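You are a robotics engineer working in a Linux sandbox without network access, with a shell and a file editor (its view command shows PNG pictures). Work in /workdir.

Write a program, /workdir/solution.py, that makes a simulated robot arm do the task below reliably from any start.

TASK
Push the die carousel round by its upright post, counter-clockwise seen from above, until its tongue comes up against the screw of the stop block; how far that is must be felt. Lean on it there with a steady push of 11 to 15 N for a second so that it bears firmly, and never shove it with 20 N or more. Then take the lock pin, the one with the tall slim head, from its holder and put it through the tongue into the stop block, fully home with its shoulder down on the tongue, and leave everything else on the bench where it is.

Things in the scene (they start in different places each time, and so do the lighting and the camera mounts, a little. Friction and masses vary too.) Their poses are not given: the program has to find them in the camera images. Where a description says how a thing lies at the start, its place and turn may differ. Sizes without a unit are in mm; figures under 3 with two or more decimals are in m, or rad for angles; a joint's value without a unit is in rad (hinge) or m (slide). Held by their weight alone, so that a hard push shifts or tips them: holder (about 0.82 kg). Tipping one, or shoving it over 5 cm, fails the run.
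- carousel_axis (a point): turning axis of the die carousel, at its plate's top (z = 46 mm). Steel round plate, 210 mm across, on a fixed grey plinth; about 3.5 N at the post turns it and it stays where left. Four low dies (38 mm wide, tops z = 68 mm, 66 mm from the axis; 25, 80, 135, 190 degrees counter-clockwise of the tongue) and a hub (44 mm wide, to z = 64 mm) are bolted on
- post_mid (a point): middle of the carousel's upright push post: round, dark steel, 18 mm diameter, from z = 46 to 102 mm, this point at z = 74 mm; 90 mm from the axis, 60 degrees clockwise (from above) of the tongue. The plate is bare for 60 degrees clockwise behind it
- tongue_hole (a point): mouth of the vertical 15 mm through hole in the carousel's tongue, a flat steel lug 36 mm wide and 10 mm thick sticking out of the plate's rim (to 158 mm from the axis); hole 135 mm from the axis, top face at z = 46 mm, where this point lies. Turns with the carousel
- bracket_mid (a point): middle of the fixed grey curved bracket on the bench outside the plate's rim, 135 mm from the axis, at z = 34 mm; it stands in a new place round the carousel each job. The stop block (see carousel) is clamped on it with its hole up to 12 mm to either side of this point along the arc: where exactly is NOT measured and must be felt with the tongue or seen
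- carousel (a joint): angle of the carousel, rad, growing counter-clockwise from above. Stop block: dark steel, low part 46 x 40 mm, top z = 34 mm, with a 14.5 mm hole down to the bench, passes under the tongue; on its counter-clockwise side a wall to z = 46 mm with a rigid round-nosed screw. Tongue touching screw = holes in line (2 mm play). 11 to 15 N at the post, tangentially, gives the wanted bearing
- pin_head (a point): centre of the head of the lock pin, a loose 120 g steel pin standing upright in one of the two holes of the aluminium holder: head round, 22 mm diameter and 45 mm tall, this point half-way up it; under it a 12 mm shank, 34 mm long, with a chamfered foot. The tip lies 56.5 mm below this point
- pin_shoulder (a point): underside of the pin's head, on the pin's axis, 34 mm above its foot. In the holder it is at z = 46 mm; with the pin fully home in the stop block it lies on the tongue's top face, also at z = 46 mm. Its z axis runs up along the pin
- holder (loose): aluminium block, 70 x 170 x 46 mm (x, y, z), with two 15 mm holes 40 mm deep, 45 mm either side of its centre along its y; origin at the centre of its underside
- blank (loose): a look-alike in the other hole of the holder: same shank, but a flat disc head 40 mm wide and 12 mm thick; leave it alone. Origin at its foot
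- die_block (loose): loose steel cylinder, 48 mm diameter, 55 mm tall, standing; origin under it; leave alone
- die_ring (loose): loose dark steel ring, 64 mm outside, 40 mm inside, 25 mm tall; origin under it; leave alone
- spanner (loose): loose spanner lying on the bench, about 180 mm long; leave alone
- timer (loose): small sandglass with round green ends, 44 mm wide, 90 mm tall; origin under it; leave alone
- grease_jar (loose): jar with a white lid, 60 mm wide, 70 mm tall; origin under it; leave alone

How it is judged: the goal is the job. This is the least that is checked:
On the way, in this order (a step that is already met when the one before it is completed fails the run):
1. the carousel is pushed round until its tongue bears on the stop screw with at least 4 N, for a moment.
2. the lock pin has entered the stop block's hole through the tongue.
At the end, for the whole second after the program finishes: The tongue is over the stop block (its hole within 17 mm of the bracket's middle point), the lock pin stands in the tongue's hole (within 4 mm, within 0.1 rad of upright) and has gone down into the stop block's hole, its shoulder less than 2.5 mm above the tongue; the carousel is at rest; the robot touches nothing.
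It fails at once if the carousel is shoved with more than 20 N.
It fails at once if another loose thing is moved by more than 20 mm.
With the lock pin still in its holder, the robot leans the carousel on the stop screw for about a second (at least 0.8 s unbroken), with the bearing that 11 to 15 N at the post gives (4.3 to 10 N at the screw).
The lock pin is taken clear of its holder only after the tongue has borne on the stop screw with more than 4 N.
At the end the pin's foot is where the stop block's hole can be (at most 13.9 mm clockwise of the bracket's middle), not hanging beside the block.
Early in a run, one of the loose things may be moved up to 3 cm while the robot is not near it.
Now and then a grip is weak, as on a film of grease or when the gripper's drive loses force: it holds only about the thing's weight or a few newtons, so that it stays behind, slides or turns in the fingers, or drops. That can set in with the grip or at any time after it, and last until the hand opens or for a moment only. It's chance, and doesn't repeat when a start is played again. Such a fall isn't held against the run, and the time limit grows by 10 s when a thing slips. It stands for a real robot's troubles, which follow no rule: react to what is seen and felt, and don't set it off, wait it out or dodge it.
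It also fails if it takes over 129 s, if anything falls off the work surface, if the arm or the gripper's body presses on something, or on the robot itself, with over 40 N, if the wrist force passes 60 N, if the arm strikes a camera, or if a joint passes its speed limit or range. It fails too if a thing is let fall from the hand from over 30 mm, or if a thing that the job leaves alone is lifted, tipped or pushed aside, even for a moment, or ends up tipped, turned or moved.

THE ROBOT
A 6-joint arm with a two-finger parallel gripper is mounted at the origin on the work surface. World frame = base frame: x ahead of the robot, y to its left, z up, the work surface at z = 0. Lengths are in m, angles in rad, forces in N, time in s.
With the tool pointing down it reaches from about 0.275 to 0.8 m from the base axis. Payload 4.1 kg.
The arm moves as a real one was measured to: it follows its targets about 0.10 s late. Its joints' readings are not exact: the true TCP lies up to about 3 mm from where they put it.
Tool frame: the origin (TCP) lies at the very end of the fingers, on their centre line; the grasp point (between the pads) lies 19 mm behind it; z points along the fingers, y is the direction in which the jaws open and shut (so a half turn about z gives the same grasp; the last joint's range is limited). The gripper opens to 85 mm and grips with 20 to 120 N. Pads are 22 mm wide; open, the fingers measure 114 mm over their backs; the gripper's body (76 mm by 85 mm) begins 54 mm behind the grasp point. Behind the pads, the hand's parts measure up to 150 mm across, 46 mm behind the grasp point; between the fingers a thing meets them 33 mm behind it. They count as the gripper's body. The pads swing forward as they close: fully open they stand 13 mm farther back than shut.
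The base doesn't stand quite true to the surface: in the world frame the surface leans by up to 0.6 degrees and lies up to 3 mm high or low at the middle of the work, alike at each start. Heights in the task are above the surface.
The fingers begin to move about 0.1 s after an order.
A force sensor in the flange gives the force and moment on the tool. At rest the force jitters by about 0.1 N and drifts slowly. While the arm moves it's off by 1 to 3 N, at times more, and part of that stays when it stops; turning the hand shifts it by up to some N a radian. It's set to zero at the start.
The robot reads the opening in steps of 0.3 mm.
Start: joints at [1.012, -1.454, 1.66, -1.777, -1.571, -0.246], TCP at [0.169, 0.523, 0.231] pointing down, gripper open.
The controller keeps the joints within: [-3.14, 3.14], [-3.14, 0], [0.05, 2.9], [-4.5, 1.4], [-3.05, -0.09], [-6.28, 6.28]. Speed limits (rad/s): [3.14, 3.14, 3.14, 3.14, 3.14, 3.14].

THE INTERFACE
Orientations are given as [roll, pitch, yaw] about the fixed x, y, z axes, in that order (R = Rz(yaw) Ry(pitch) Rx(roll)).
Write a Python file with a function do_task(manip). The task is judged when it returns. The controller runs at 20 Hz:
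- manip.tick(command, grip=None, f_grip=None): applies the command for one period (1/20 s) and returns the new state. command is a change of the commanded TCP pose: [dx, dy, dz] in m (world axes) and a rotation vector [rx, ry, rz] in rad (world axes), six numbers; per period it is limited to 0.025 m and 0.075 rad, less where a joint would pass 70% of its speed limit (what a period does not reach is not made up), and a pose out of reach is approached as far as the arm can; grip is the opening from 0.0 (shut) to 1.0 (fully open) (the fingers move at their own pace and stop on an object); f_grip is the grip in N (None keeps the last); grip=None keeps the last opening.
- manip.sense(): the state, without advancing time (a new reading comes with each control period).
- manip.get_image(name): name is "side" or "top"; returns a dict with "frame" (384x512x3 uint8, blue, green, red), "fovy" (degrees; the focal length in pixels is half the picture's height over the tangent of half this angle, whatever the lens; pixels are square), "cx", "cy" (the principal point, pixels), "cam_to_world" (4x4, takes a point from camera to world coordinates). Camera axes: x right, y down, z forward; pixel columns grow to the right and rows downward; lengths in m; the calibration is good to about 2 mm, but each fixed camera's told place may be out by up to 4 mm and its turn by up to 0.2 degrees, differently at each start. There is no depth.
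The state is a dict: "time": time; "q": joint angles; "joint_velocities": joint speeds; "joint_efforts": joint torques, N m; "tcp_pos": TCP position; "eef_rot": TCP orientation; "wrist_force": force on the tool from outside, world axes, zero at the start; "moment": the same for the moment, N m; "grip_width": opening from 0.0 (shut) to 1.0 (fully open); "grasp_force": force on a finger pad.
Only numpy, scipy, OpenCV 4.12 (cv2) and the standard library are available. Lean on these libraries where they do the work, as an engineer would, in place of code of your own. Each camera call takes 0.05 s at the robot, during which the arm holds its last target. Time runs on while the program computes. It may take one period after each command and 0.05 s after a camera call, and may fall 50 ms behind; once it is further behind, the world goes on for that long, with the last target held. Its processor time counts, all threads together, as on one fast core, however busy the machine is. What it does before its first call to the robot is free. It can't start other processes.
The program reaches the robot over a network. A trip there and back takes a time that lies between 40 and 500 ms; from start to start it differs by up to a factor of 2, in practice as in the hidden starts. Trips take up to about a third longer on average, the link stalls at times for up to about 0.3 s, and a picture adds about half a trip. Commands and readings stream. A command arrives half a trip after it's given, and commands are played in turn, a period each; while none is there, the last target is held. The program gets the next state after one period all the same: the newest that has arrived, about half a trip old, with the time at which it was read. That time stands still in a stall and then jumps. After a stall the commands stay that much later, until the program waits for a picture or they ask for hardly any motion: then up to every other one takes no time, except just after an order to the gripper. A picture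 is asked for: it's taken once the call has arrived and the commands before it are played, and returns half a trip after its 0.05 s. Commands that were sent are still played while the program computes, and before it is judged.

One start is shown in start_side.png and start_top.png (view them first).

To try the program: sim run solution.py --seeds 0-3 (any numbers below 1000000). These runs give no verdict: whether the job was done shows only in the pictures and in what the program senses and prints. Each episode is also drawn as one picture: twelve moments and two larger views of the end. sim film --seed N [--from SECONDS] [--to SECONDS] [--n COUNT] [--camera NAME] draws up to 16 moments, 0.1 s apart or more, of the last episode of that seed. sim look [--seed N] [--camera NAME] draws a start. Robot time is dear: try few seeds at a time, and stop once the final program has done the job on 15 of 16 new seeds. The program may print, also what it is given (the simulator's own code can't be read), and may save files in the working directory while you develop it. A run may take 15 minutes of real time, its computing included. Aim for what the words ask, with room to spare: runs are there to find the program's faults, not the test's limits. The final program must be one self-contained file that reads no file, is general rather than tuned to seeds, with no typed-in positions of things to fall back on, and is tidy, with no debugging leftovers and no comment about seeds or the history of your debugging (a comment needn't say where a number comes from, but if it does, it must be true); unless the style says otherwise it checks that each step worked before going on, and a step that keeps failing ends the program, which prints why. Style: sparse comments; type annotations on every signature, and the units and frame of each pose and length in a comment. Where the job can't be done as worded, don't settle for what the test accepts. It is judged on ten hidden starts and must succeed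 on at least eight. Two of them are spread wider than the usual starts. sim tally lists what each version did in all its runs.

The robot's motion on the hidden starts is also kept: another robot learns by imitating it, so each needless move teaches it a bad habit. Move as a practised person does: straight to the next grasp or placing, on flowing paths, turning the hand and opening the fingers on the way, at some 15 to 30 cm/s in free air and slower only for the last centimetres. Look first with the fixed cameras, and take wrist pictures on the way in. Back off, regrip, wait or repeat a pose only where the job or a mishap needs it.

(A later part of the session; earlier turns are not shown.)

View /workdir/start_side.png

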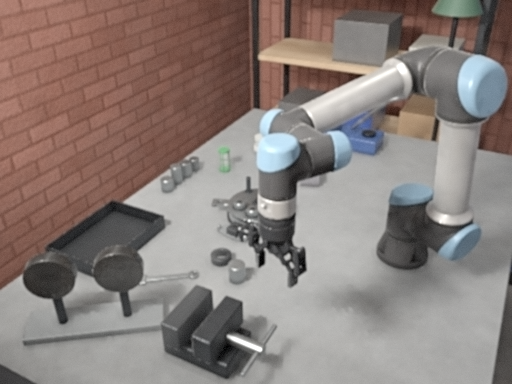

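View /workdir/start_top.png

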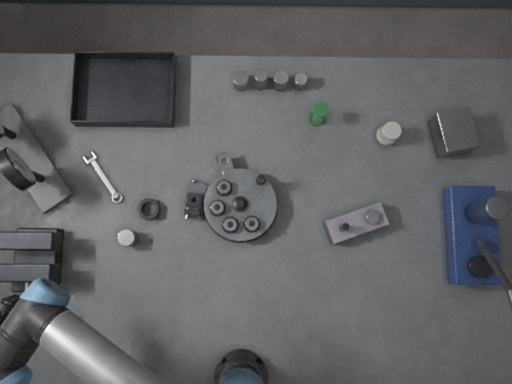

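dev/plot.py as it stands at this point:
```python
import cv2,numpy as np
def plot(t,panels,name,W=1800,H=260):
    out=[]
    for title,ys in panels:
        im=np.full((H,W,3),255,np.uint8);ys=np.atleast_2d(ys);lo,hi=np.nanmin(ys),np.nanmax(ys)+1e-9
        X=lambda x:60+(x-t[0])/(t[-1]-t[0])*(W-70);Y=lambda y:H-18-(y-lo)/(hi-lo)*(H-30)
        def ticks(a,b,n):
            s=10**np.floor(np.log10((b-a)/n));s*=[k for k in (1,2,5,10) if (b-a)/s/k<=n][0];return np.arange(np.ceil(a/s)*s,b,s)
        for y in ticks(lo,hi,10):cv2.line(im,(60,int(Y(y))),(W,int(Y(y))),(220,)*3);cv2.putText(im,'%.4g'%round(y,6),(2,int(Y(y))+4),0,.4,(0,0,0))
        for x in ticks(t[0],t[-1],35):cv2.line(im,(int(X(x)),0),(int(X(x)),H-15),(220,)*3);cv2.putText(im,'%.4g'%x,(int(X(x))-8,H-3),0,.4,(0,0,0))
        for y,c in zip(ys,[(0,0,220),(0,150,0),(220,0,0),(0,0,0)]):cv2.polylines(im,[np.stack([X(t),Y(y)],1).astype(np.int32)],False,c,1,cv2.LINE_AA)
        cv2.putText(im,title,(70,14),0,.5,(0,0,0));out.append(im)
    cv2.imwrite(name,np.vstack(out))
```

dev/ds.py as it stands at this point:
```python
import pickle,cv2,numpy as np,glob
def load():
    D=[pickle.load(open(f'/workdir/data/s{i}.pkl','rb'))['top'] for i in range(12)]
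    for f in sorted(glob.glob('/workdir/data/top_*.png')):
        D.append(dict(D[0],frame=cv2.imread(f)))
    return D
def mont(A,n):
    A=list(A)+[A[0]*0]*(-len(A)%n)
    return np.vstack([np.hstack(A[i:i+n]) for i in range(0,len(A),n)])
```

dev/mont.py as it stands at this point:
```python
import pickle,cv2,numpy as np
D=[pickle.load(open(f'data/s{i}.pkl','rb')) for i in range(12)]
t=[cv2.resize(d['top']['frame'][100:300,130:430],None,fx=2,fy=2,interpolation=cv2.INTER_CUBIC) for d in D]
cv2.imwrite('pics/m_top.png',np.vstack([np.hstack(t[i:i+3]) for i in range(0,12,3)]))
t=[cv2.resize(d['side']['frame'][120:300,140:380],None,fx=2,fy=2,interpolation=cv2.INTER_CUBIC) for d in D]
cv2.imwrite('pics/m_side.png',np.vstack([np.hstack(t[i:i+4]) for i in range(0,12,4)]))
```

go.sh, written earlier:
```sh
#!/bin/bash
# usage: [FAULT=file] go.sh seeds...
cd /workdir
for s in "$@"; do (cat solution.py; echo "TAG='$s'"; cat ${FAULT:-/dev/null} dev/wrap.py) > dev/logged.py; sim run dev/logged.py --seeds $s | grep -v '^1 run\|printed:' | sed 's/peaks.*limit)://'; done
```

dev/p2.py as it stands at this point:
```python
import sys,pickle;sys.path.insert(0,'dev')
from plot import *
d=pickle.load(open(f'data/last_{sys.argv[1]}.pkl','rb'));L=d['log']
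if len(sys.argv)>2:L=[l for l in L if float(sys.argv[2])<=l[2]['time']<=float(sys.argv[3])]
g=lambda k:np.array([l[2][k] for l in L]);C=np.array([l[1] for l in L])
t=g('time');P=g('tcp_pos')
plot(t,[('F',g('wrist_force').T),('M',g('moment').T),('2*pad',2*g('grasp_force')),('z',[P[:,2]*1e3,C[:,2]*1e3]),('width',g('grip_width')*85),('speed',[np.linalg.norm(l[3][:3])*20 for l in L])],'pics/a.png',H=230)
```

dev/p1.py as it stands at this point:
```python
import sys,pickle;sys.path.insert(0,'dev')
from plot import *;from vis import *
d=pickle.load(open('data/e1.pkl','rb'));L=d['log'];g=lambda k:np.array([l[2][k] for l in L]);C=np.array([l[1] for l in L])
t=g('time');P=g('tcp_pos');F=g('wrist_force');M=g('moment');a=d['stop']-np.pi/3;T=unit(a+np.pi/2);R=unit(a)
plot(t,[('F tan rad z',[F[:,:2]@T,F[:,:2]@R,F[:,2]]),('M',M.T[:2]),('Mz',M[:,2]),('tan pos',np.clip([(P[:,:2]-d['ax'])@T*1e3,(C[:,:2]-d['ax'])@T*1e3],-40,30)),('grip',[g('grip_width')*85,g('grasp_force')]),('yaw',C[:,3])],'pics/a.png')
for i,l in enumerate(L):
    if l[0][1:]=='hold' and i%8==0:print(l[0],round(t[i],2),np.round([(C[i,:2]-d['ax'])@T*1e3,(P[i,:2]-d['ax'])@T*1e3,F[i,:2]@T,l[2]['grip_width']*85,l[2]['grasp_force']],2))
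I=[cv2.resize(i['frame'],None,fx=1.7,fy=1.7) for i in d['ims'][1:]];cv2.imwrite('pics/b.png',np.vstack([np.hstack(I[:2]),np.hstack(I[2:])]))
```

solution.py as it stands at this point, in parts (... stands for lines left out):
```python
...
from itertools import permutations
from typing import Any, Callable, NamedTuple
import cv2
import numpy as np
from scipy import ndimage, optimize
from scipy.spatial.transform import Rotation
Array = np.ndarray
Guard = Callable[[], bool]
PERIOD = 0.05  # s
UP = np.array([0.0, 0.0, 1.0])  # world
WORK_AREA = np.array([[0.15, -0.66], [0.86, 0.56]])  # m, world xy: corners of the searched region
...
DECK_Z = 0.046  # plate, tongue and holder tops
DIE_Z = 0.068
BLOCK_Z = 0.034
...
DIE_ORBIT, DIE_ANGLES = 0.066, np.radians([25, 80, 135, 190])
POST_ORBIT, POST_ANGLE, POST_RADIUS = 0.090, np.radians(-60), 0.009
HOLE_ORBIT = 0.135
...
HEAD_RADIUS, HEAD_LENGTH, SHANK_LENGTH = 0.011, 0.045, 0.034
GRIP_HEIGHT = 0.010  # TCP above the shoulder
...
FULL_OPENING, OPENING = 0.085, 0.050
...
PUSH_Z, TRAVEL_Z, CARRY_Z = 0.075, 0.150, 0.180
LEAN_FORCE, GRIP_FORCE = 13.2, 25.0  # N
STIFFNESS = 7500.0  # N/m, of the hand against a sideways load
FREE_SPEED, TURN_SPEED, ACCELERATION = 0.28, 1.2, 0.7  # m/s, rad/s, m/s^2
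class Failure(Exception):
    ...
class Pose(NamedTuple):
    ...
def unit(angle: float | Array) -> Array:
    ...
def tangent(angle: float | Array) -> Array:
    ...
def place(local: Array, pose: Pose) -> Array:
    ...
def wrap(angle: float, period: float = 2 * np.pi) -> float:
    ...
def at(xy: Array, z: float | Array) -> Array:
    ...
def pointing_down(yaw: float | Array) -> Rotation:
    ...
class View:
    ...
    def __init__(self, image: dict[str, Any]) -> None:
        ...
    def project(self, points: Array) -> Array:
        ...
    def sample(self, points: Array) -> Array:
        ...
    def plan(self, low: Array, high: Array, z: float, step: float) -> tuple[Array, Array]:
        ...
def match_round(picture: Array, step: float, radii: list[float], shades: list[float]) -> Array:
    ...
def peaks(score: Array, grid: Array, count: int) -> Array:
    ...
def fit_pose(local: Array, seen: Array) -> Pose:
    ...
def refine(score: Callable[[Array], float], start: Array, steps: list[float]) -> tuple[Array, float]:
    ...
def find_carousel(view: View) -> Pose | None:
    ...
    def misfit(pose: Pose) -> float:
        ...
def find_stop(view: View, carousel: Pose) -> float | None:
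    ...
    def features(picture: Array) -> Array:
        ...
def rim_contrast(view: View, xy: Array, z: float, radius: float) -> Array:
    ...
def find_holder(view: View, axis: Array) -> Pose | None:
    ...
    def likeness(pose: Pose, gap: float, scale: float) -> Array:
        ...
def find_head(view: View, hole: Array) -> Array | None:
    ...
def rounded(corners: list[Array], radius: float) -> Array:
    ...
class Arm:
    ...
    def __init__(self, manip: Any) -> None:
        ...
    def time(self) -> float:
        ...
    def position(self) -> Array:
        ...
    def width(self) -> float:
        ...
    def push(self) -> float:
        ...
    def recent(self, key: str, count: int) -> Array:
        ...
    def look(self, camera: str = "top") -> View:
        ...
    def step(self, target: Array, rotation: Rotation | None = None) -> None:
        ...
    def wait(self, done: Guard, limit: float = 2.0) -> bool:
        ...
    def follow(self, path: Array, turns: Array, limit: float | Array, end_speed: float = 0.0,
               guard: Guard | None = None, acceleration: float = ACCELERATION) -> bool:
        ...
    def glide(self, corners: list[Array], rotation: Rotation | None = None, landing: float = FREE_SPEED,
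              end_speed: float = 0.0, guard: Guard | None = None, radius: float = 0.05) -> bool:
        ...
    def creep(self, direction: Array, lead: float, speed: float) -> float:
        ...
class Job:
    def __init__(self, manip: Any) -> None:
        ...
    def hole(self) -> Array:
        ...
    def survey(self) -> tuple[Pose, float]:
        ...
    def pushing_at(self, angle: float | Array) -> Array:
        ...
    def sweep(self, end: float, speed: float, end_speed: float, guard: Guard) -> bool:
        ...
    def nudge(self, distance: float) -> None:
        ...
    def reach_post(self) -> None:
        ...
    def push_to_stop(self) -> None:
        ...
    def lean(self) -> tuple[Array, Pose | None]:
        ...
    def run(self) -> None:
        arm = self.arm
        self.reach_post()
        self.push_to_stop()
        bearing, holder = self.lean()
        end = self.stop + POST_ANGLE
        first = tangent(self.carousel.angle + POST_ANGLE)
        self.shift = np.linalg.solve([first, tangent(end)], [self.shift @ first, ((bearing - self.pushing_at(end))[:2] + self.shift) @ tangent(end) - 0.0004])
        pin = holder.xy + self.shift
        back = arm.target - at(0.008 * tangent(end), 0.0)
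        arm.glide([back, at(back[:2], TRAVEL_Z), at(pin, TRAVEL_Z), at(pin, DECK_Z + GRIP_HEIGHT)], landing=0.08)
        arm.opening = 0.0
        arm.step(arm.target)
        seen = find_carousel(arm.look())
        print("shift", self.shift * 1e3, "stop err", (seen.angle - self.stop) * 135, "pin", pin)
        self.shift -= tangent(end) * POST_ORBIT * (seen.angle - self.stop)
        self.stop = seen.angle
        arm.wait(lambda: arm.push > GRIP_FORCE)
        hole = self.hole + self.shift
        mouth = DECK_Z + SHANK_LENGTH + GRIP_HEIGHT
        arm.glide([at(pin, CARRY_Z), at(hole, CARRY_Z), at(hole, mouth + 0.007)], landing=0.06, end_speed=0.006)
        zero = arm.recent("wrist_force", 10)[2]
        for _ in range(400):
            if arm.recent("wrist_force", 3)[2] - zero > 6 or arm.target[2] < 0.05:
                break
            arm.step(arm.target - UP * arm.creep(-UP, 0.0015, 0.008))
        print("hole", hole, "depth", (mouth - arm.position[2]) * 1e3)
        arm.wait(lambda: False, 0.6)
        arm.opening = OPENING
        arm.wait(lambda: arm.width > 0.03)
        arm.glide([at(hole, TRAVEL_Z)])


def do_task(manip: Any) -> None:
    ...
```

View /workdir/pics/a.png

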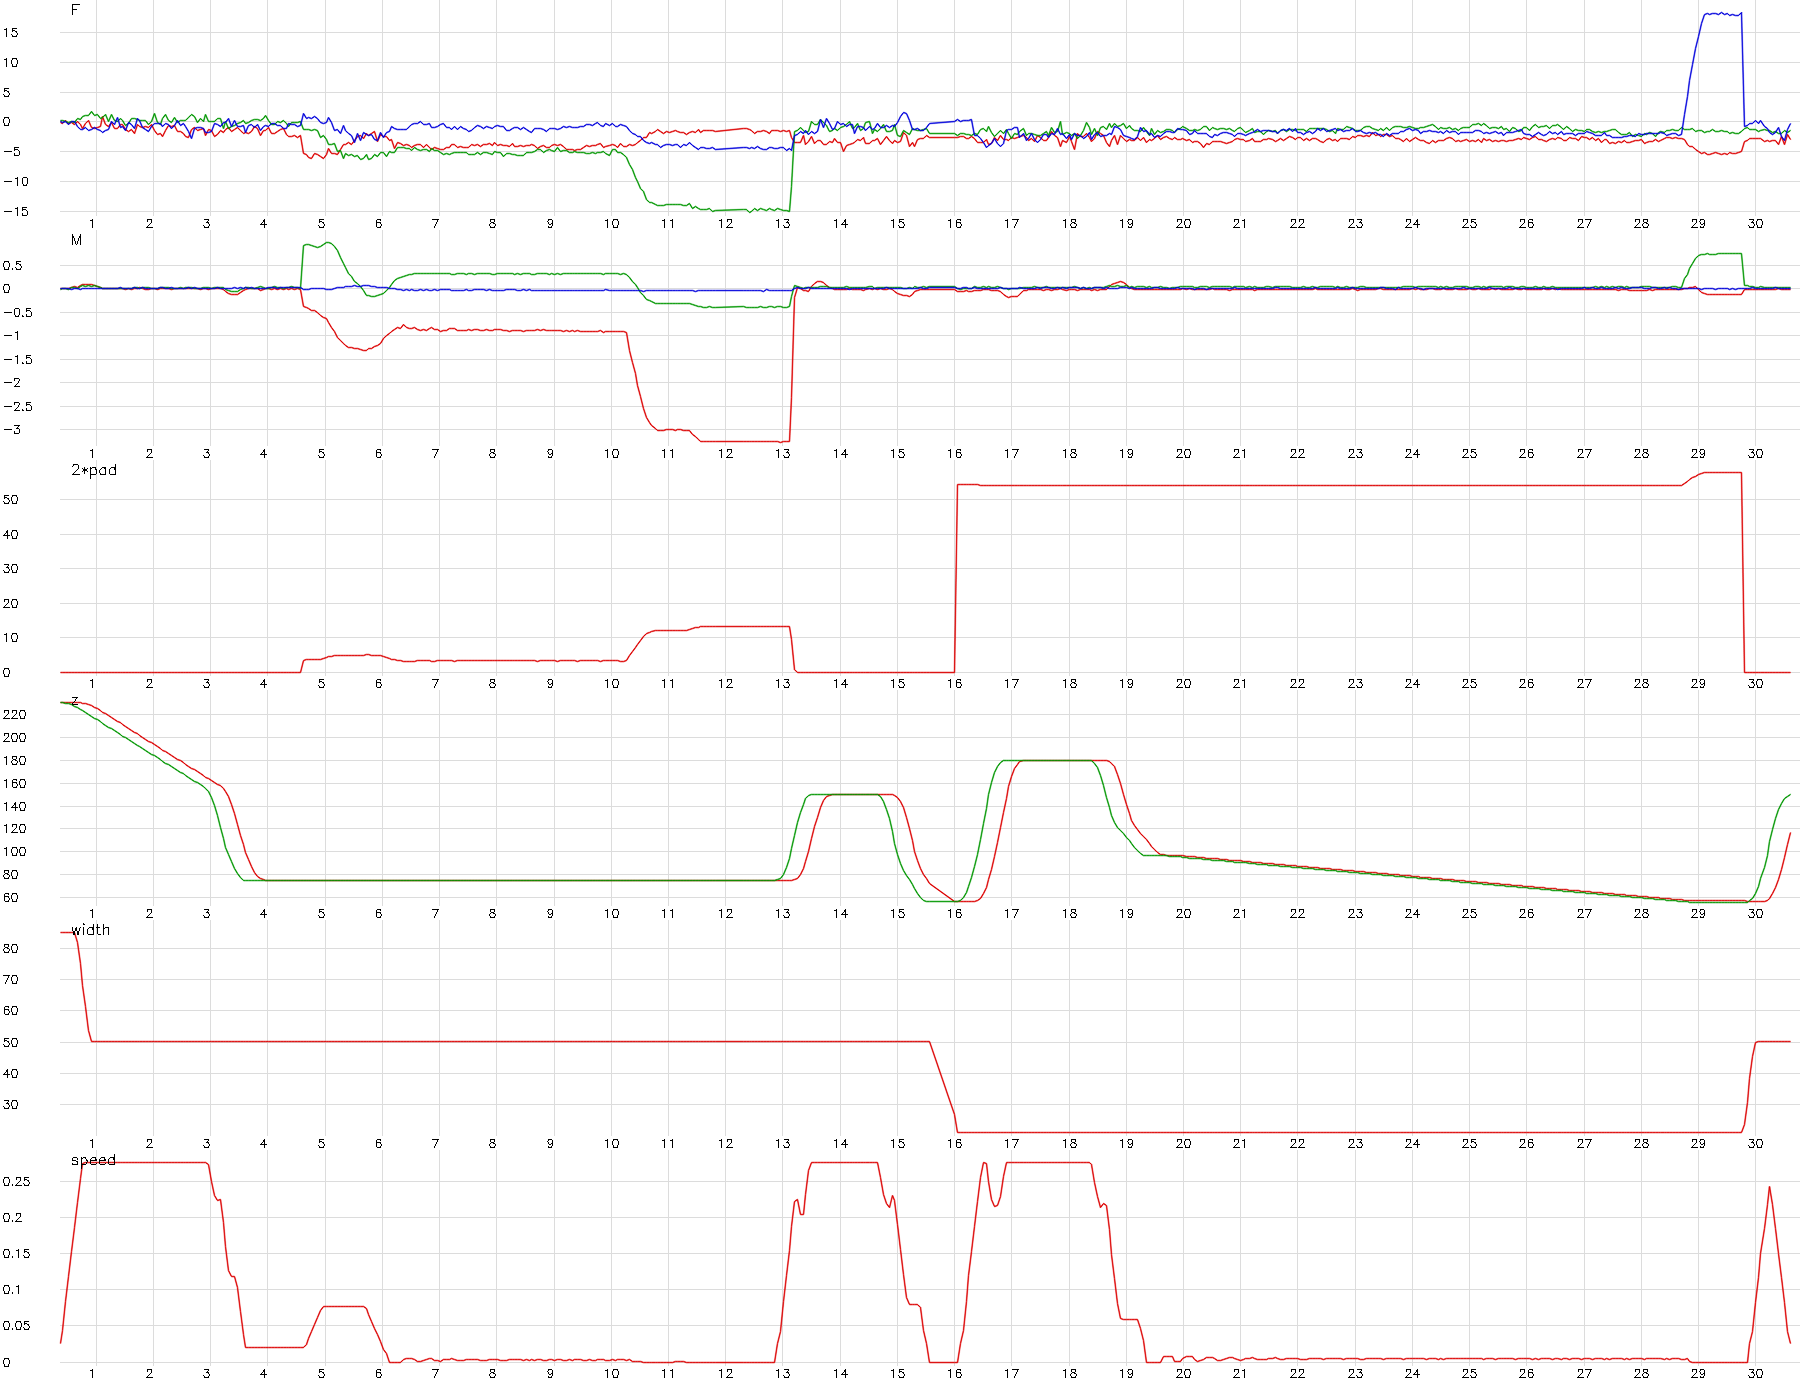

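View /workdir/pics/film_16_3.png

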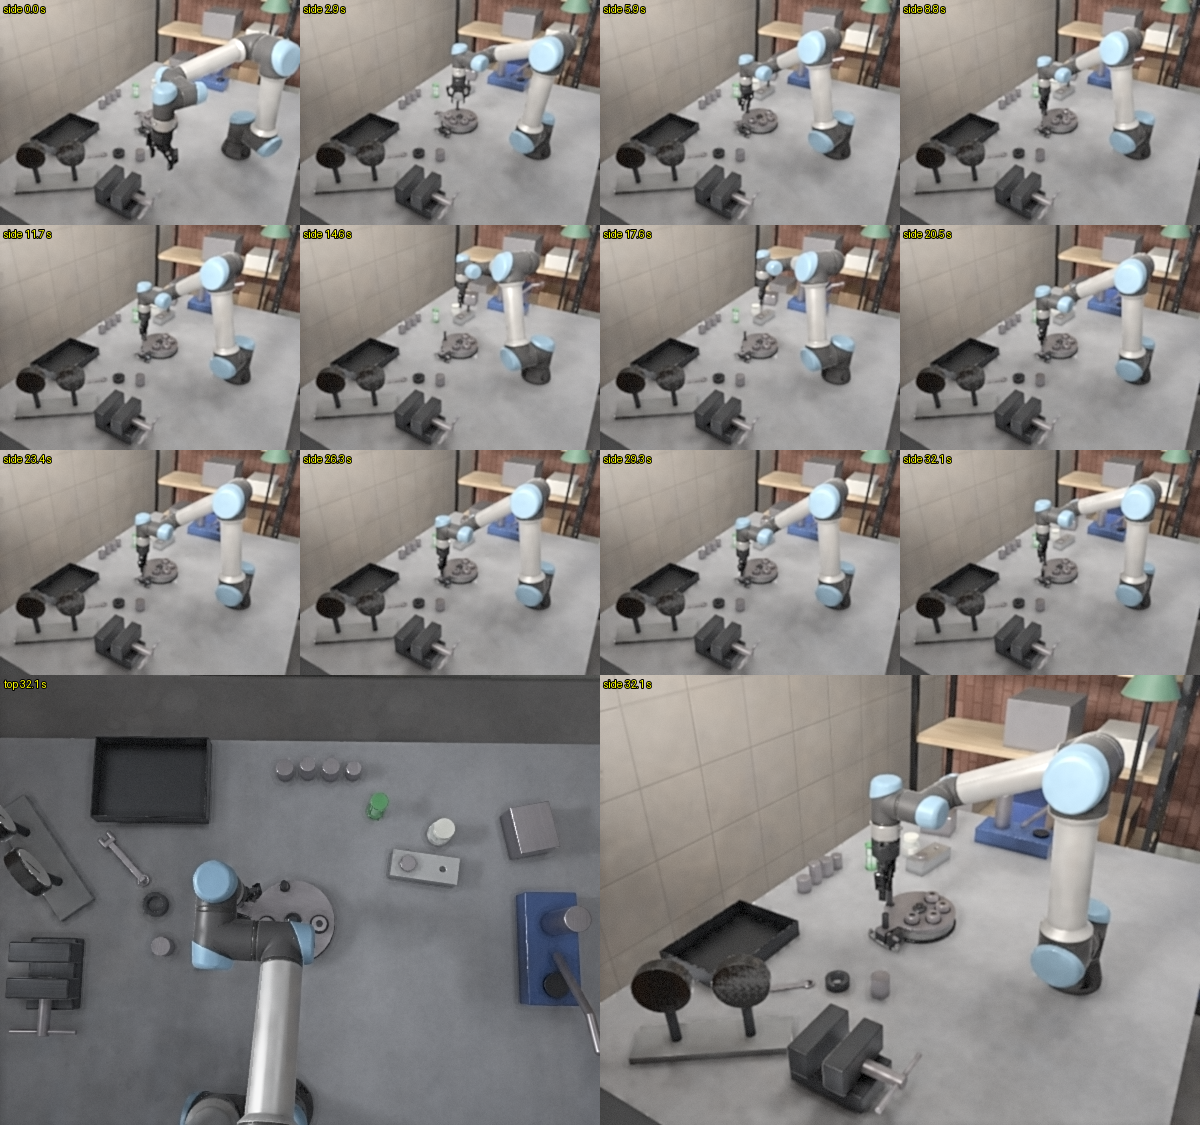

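```bash
cd /workdir; python3 - <<'E'
s=open('solution.py').read()
a=s.index('        arm.glide([at(pin, CARRY_Z)');b=s.index('        print("hole"')
s=s[:a]+'''        arm.glide([at(pin, CARRY_Z), at(hole, CARRY_Z), at(hole, mouth + 0.003)], landing=0.06)
        arm.look("side")
        arm.wait(lambda: False, 0.15)
        zero = arm.recent("wrist_force", 3)[2]
        def down(z):
            for _ in range(200):
                if arm.recent("wrist_force", 3)[2] - zero > 5:
                    return False
                if arm.position[2] < z:
                    return True
                arm.step(arm.target - UP * arm.creep(-UP, 0.001, 0.005))
        if down(mouth - 0.003):
            arm.glide([at(hole, mouth - 0.031)], landing=0.04)
            down(mouth - 0.038)
'''+s[b:]
s=s.replace('        arm.wait(lambda: False, 0.6)\n','')
open('solution.py','w').write(s)
E
dev/go.sh 4 5 6 7 8 9 10 11 | grep -v drawn
cat > dev/p3.py <<'E'
import sys,pickle;sys.path[:0]=['dev','.']
from plot import *;from ds import mont;from solution import *
np.set_printoptions(precision=2,suppress=True)
Pn=[];A=[]
for s in sys.argv[1:]:
    d=pickle.load(open(f'data/last_{s}.pkl','rb'));L=[l for l in d['log'] if l[4]==0 and l[2]['grip_width']<.27]
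    y=np.array([l[2]['grasp_force'] for l in L])[1:150];Pn.append((s+' w %.1f'%(L[5][2]['grip_width']*85),np.pad(y,(0,149-len(y)),'edge')))
    T=[View(i[2]) for i in d['ims'] if i[0]=='top'];c=find_carousel(T[0]);h=[find_holder(v,c.xy) for v in T[:2]]
    hd=find_head(T[1],h[1].xy)
    print(s,'holder moved',(h[1].xy-h[0].xy)*1e3,'head',None if hd is None else (hd-h[1].xy)*1e3)
    im=[i[2] for i in d['ims'] if i[0]=='side'][0];c=find_carousel(T[2]);u,v=View(im).project(at(c.xy+.135*unit(c.angle),.07)).astype(int)
    A.append(cv2.resize(im['frame'][v-35:v+25,u-30:u+30],None,fx=7,fy=7,interpolation=cv2.INTER_CUBIC))
plot(np.arange(149)*.05,Pn,'pics/a.png',1400,150);cv2.imwrite('pics/b.png',mont(A,4))
E
python3 dev/p3.py 4 5 6 7 8 9 10 11
```

View /workdir/pics/a.png

View /workdir/pics/b.png

```text
seed 4: ran (26.9 s, 0.11 s of it while the program computed)
   {'wrist_N': 13.99, 'joint_speed': 0.31}
    shift [ 4.987 -1.176] stop err 0.1395234040954163 pin [ 0.447 -0.252]
    hole [0.622 0.201] depth 33.37469197801911
seed 5: ran (29.3 s, 0.06 s of it while the program computed)
   {'wrist_N': 13.73, 'joint_speed': 0.37}
    shift [ 0.452 -1.023] stop err 0.29041585207236875 pin [ 0.455 -0.17 ]
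    hole [0.612 0.24 ] depth 30.569816633957263
seed 6: ran (29.73 s, 0.12 s of it while the program computed)
   {'wrist_N': 15.82, 'joint_speed': 0.33}
    shift [ 0.033 -0.922] stop err -0.028321016928213316 pin [ 0.652 -0.301]
    hole [0.497 0.019] depth 32.908227581483246
seed 7: ran (30.43 s, 0.1 s of it while the program computed)
   {'wrist_N': 27.31, 'joint_speed': 0.35}
    shift [-1.023 -0.054] stop err 0.7107009625590521 pin [ 0.523 -0.294]
    hole [0.531 0.27 ] depth 28.645817352592488
seed 8: ran (31.46 s, 0.12 s of it while the program computed)
   {'wrist_N': 13.22, 'joint_speed': 0.43}
    shift [-0.264  0.293] stop err 0.3622966162996055 pin [ 0.48  -0.333]
    hole [0.527 0.18 ] depth 32.95841390037686
seed 9: ran (31.56 s, 0.11 s of it while the program computed)
   {'wrist_N': 14.05, 'joint_speed': 0.31}
    shift [-2.957 -3.183] stop err 1.1553339682620578 pin [ 0.545 -0.407]
    hole [0.499 0.13 ] depth 38.03384219406739
seed 10: ran (28.42 s, 0.1 s of it while the program computed)
   {'wrist_N': 13.53, 'joint_speed': 0.28}
    shift [ 3.867 -3.631] stop err -0.9095061472049681 pin [ 0.591 -0.375]
    hole [0.584 0.144] depth 32.91027491542775
seed 11: ran (28.33 s, 0.12 s of it while the program computed)
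   {'wrist_N': 13.99, 'joint_speed': 0.35}
    shift [4.228 1.074] stop err -0.7673417629078527 pin [ 0.398 -0.2  ]
    hole [0.507 0.163] depth 33.47444066192823
4 holder moved [-0.03  0.12] head [0.27 0.17]
5 holder moved [0.17 0.21] head [ 1.11 -0.43]
6 holder moved [-0.17  0.04] head [ 1.66 -1.1 ]
7 holder moved [0.42 0.22] head [ 0.27 -0.09]
8 holder moved [0. 0.] head [ 0.6  -0.33]
9 holder moved [-0.01  0.06] head [ 0.81 -0.46]
10 holder moved [ 0.36 -0.09] head [ 0.43 -1.22]
11 holder moved [0.28 0.27] head [ 0.21 -0.38]
```

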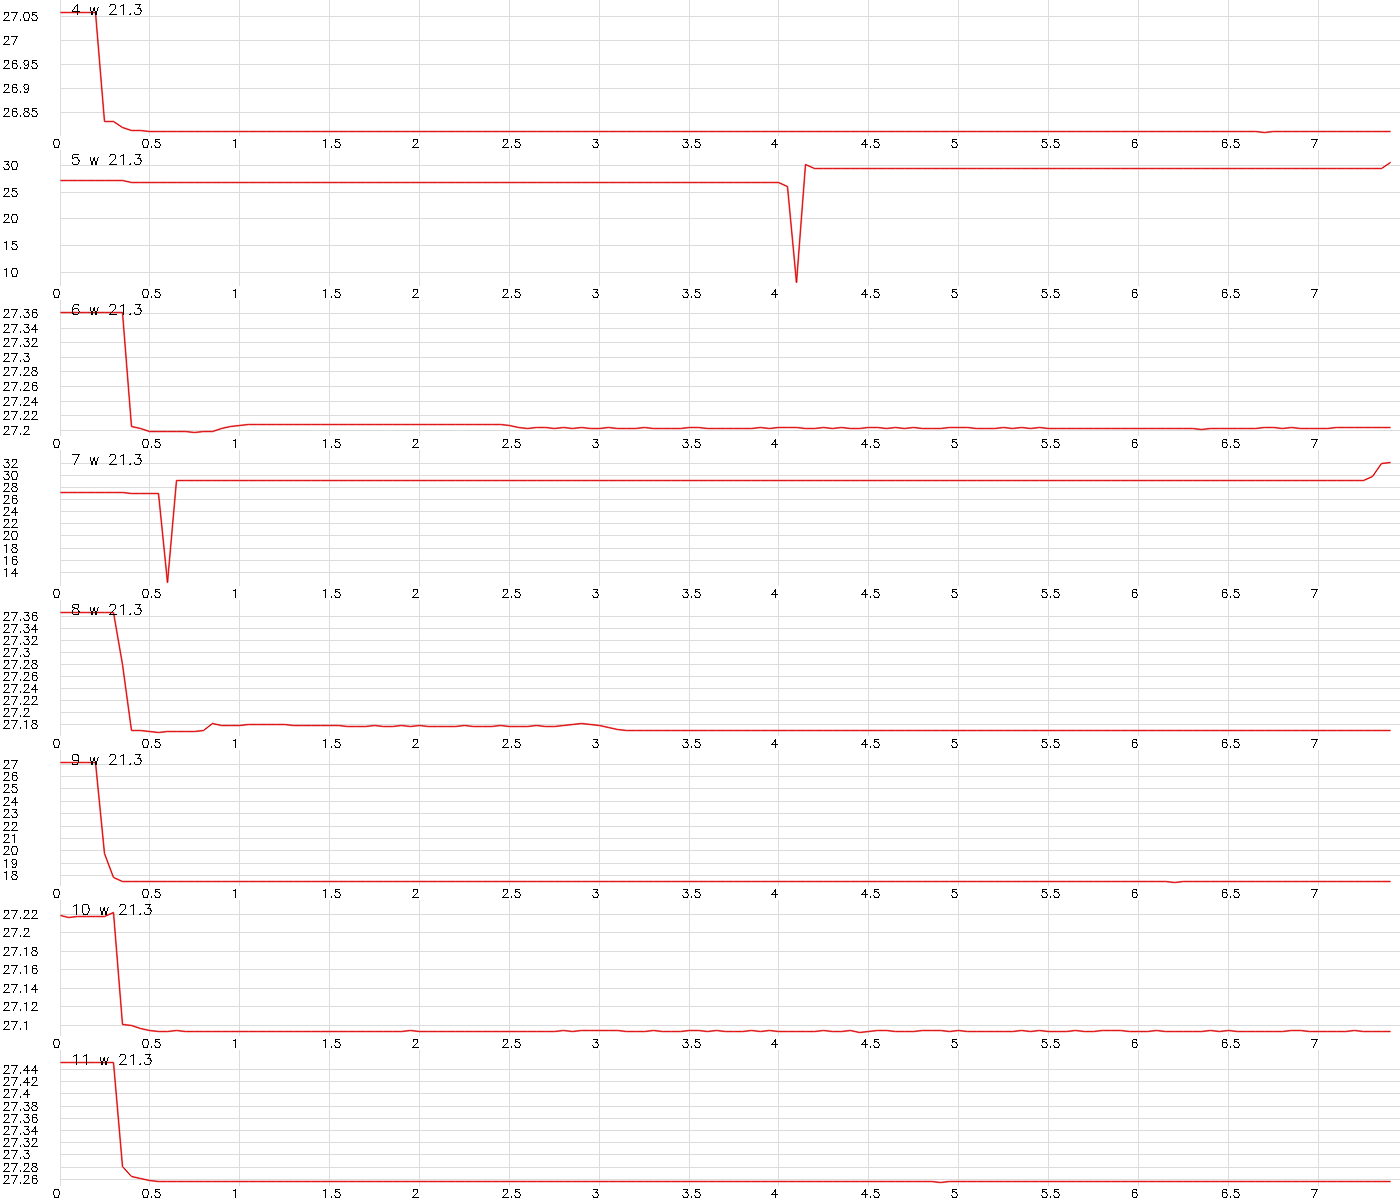

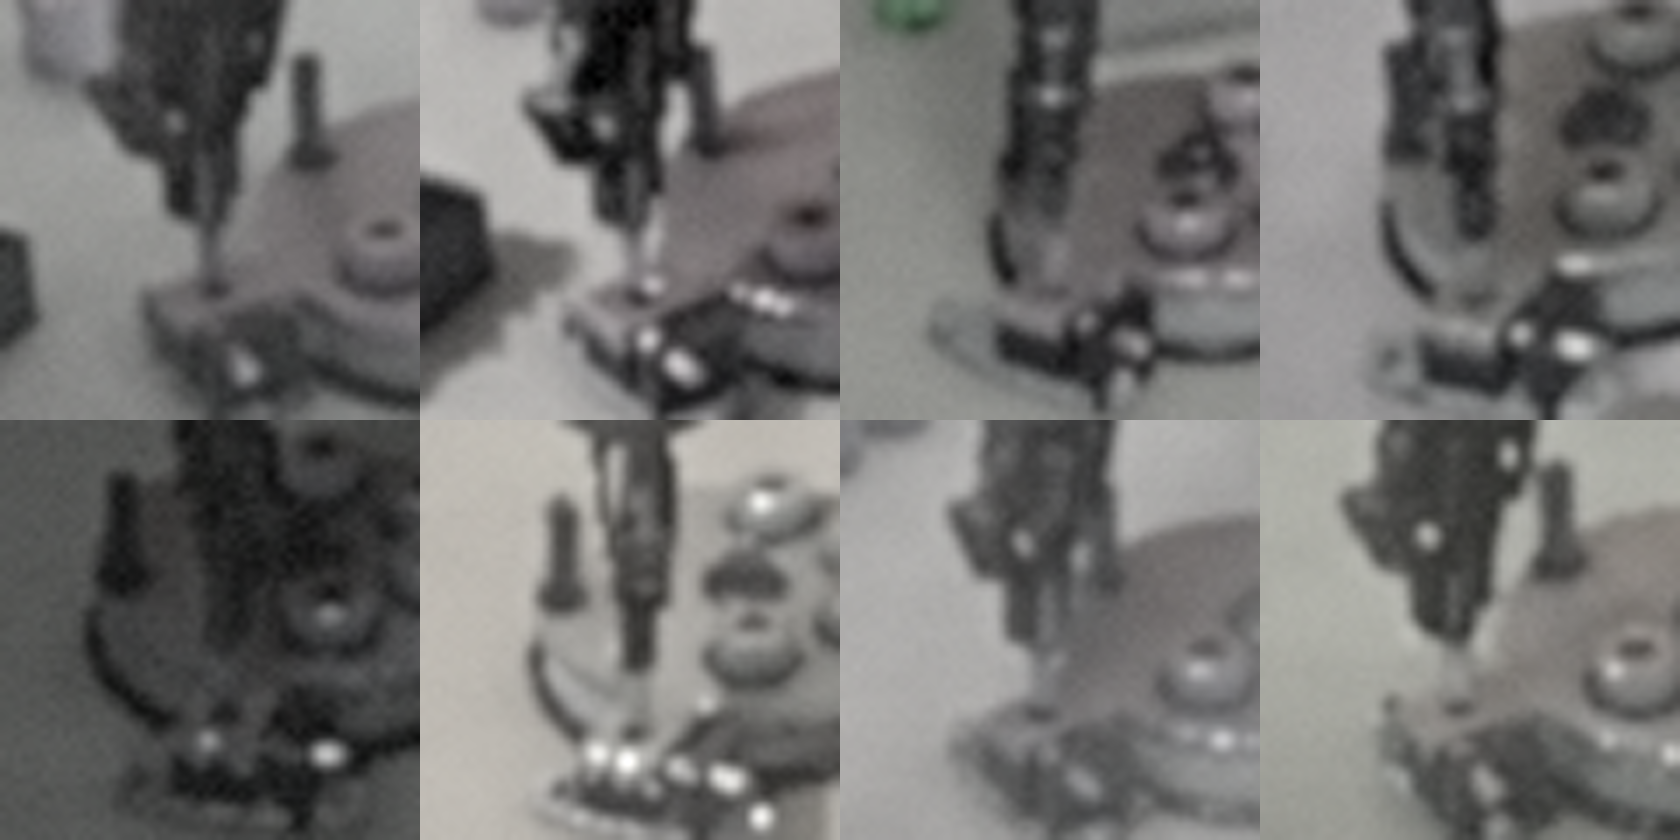

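```bash
cd /workdir; python3 dev/p2.py 9 17 32; python3 - <<'E'
import pickle,numpy as np
np.set_printoptions(precision=3,suppress=True,linewidth=200)
for s in (5,7,9):
    L=pickle.load(open(f'data/last_{s}.pkl','rb'))['log']
    k=[i for i in range(1,len(L)) if L[i][4]==0 and L[i][2]['grasp_force']<L[i-1][2]['grasp_force']-3][0]
    for l in L[k-3:k+5]:print(s,round(l[2]['time'],3),l[2]['tcp_pos'],round(l[2]['grasp_force'],2),round(l[2]['grip_width']*85,2),l[2]['wrist_force'],l[2]['moment'])
E
ls pics | grep film
```

View /workdir/pics/a.png

View /workdir/pics/film_22_9.png

```text
5 22.758 [0.612 0.24  0.092] 26.8 21.29 [-0.882 -6.535 -0.434] [-0.404  0.059 -0.213]
5 22.808 [0.612 0.24  0.092] 26.82 21.29 [-0.69  -6.25  -0.532] [-0.443  0.044 -0.202]
5 22.867 [0.612 0.24  0.092] 26.07 21.29 [-0.986 -6.434 -0.576] [-0.393  0.03  -0.199]
5 22.917 [0.612 0.24  0.091] 8.24 21.57 [-1.11  -6.24  -0.314] [-0.411  0.081 -0.209]
5 22.958 [0.612 0.24  0.091] 30.21 21.0 [-1.523 -6.276 -1.306] [-0.419  0.096 -0.22 ]
5 23.017 [0.612 0.24  0.091] 29.4 21.0 [-0.79  -6.224 -0.942] [-0.402  0.062 -0.206]
5 23.067 [0.612 0.24  0.091] 29.4 21.0 [-0.928 -6.547 -1.212] [-0.389  0.064 -0.205]
5 23.1 [0.612 0.24  0.091] 29.4 21.0 [-0.887 -6.257 -1.286] [-0.384  0.071 -0.198]
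7 20.075 [ 0.523 -0.293  0.057] 27.03 21.29 [-5.25  -1.19  -1.421] [-0.032  0.117 -0.074]
7 20.133 [ 0.523 -0.293  0.06 ] 26.97 21.29 [-6.225 -0.819 -1.913] [-0.074  0.117 -0.071]
7 20.175 [ 0.523 -0.293  0.063] 26.99 21.29 [-5.168 -1.364 -1.982] [-0.044  0.136 -0.058]
7 20.225 [ 0.523 -0.293  0.069] 12.42 21.57 [-5.141  0.078 -2.594] [-0.017  0.116 -0.065]
7 20.283 [ 0.523 -0.293  0.078] 29.16 21.0 [-5.078 -0.939 -2.881] [-0.027  0.105 -0.07 ]
7 20.333 [ 0.523 -0.293  0.087] 29.16 21.0 [-6.254 -1.1   -2.232] [-0.032  0.127 -0.078]
7 20.375 [ 0.523 -0.293  0.096] 29.16 21.0 [-6.241 -1.527 -2.963] [-0.042  0.146 -0.086]
7 20.425 [ 0.523 -0.294  0.109] 29.17 21.0 [-6.438 -0.653 -2.49 ] [-0.039  0.148 -0.081]
9 17.367 [ 0.545 -0.407  0.056] 27.17 21.29 [-5.918  2.986  0.521] [0.036 0.01  0.054]
9 17.417 [ 0.545 -0.407  0.056] 27.16 21.29 [-5.791  2.758  0.532] [-0.003 -0.02   0.041]
9 17.467 [ 0.545 -0.407  0.056] 27.15 21.29 [-5.753  2.922  0.562] [ 0.007 -0.01   0.053]
9 17.517 [ 0.545 -0.407  0.056] 19.77 21.29 [-5.936  2.97   0.284] [-0.026 -0.039  0.052]
9 17.567 [ 0.545 -0.407  0.056] 17.87 21.29 [-5.917  2.923 -1.837] [-0.017 -0.036  0.045]
9 17.617 [ 0.545 -0.407  0.057] 17.54 21.29 [-6.014  3.35  -2.296] [-0.026 -0.027  0.052]
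9 17.658 [ 0.545 -0.407  0.058] 17.5 21.29 [-6.289  3.189 -1.907] [-0.041 -0.059  0.052]
9 17.717 [ 0.545 -0.407  0.062] 17.48 21.29 [-5.569  3.376 -2.757] [-0.128 -0.098  0.064]
film_13_0.png
film_14_1.png
film_15_2.png
film_16_3.png
film_17_4.png
film_18_5.png
film_19_6.png
film_20_7.png
film_21_8.png
film_22_9.png
film_23_10.png
film_24_11.png
```

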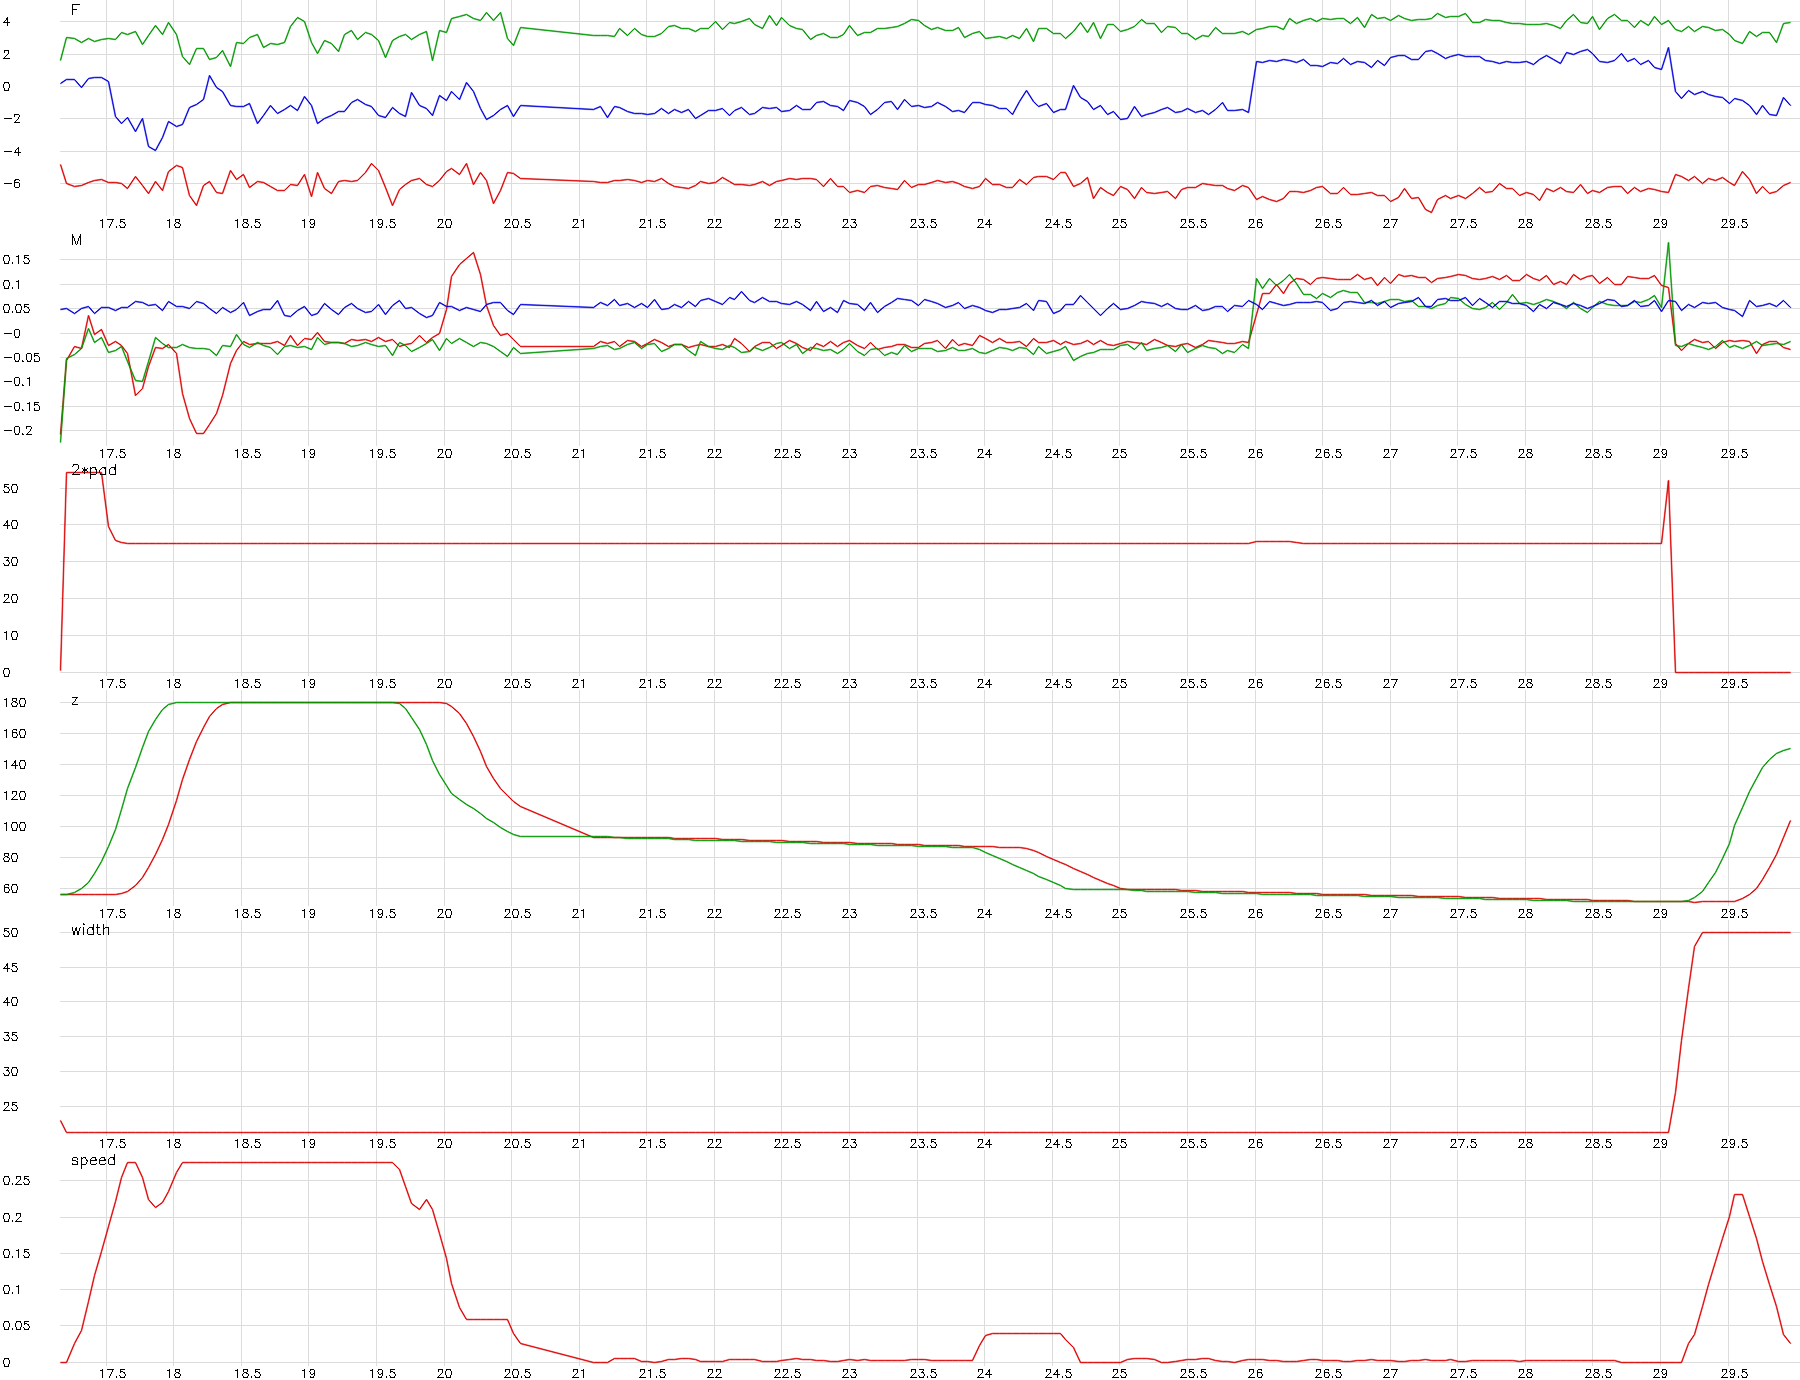

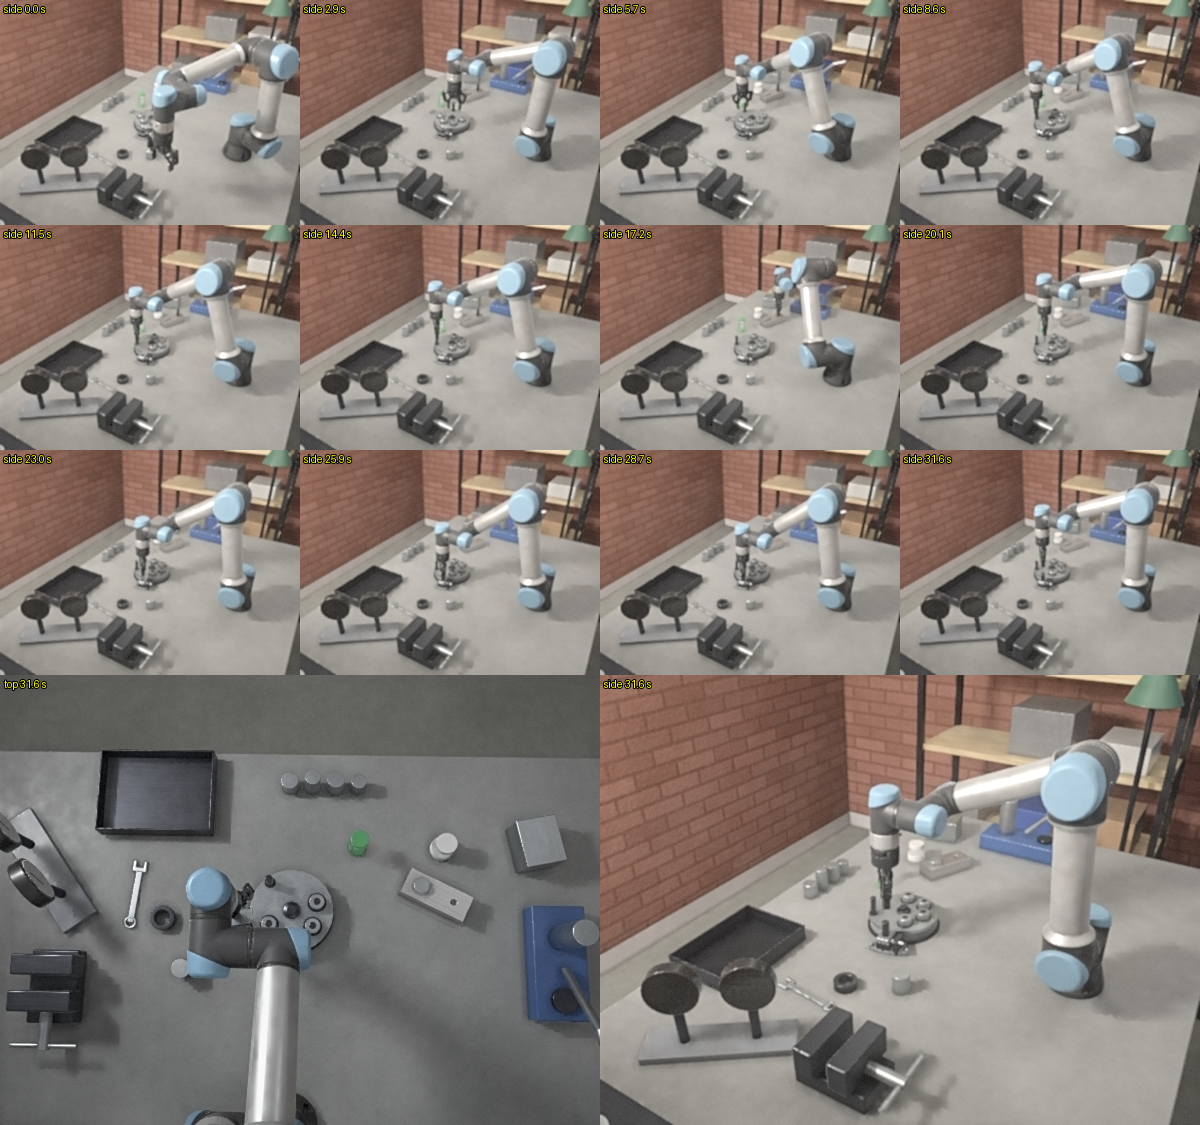

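```bash
cd /workdir; python3 - <<'E'
import pickle,numpy as np
np.set_printoptions(precision=2,suppress=True,linewidth=200)
for s in range(1,12):
    L=pickle.load(open(f'data/last_{s}.pkl','rb'))['log']
    g=lambda k:np.array([l[2][k] for l in L]);C=np.array([l[1] for l in L]);P=g('tcp_pos');F=g('wrist_force');M=g('moment');t=g('time');G=g('grasp_force')
    top=max(i for i in range(len(L)) if P[i,2]>.17)
    k=[i for i in range(top,len(L)) if .063<P[i,2]<.0945 and L[i][4]==0]
    m=np.array([np.median(F[i-2:i+1,2]) for i in k[2:]]);j=top+F[top:,2].argmax()
    le=[i for i,l in enumerate(L) if l[0]=='lean'];pu=[i for i,l in enumerate(L) if l[0]=='push_to_stop']
    ok=t[(2*G>11)&(2*G<15)&(t<t[le[-1]]+1)]
    print(s,'Fz drift %.2f %.2f'%((m-m[0]).max(),(m-m[0]).min()),'M',np.abs(M[k]-M[k[2]]).max().round(3),'kz %.1f'%((F[j,2]-m[-1])/(P[j,2]-C[j,2])/1e3),'r %.2f'%np.hypot(*P[j,:2]),
      'lean %.1f max %.1f for %.2f'%(2*G[le[-1]],2*G[:le[-1]].max(),np.ptp(ok)),'defl',((C-P)[le[-1]]*1e3),'creep %.1f s, slide %.2f'%(t[pu[-1]]-t[pu[0]],2*np.median(G[pu])),'maxgap %.2f'%np.sort(np.diff(t))[-4])
E
```

```text
1 Fz drift 1.40 -0.15 M 0.034 kz 12.4 r 0.62 lean 12.8 max 12.8 for 1.75 defl [0.52 1.59 0.18] creep 4.6 s, slide 3.27 maxgap 0.06
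2 Fz drift 0.74 -1.38 M 0.03 kz 13.9 r 0.60 lean 13.2 max 13.2 for 1.78 defl [0.97 0.91 0.32] creep 4.1 s, slide 3.13 maxgap 0.06
3 Fz drift 1.27 0.00 M 0.026 kz 16.8 r 0.51 lean 13.3 max 13.3 for 2.49 defl [-0.11  1.41 -0.01] creep 4.4 s, slide 3.22 maxgap 0.06
4 Fz drift 0.57 -0.66 M 0.037 kz 12.5 r 0.65 lean 12.8 max 12.8 for 1.62 defl [0.3  1.58 0.19] creep 4.2 s, slide 3.21 maxgap 0.23
5 Fz drift 0.47 -0.62 M 0.074 kz 21.5 r 0.66 lean 12.6 max 12.6 for 1.67 defl [0.06 1.67 0.15] creep 6.6 s, slide 3.13 maxgap 0.10
6 Fz drift 0.88 -0.36 M 0.061 kz 17.0 r 0.50 lean 14.1 max 14.1 for 1.94 defl [-0.26  1.24  0.03] creep 6.1 s, slide 3.26 maxgap 0.07
7 Fz drift 2.06 -0.14 M 0.042 kz 12.5 r 0.60 lean 13.1 max 13.1 for 2.33 defl [-0.89  1.25 -0.2 ] creep 7.2 s, slide 3.38 maxgap 0.29
8 Fz drift 0.40 -0.38 M 0.021 kz 15.7 r 0.56 lean 12.4 max 12.4 for 1.75 defl [-0.83  0.95 -0.22] creep 7.3 s, slide 3.39 maxgap 0.09
9 Fz drift 0.73 -0.40 M 0.032 kz 21.3 r 0.52 lean 13.0 max 13.0 for 1.82 defl [-0.43  1.26 -0.  ] creep 5.4 s, slide 3.17 maxgap 0.08
10 Fz drift 0.14 -0.95 M 0.035 kz 13.3 r 0.60 lean 12.9 max 12.9 for 1.68 defl [0.16 1.6  0.15] creep 4.1 s, slide 3.24 maxgap 0.06
11 Fz drift 0.24 -1.24 M 0.024 kz 16.9 r 0.53 lean 12.5 max 12.5 for 1.78 defl [0.2  1.28 0.01] creep 5.8 s, slide 3.13 maxgap 0.06
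```

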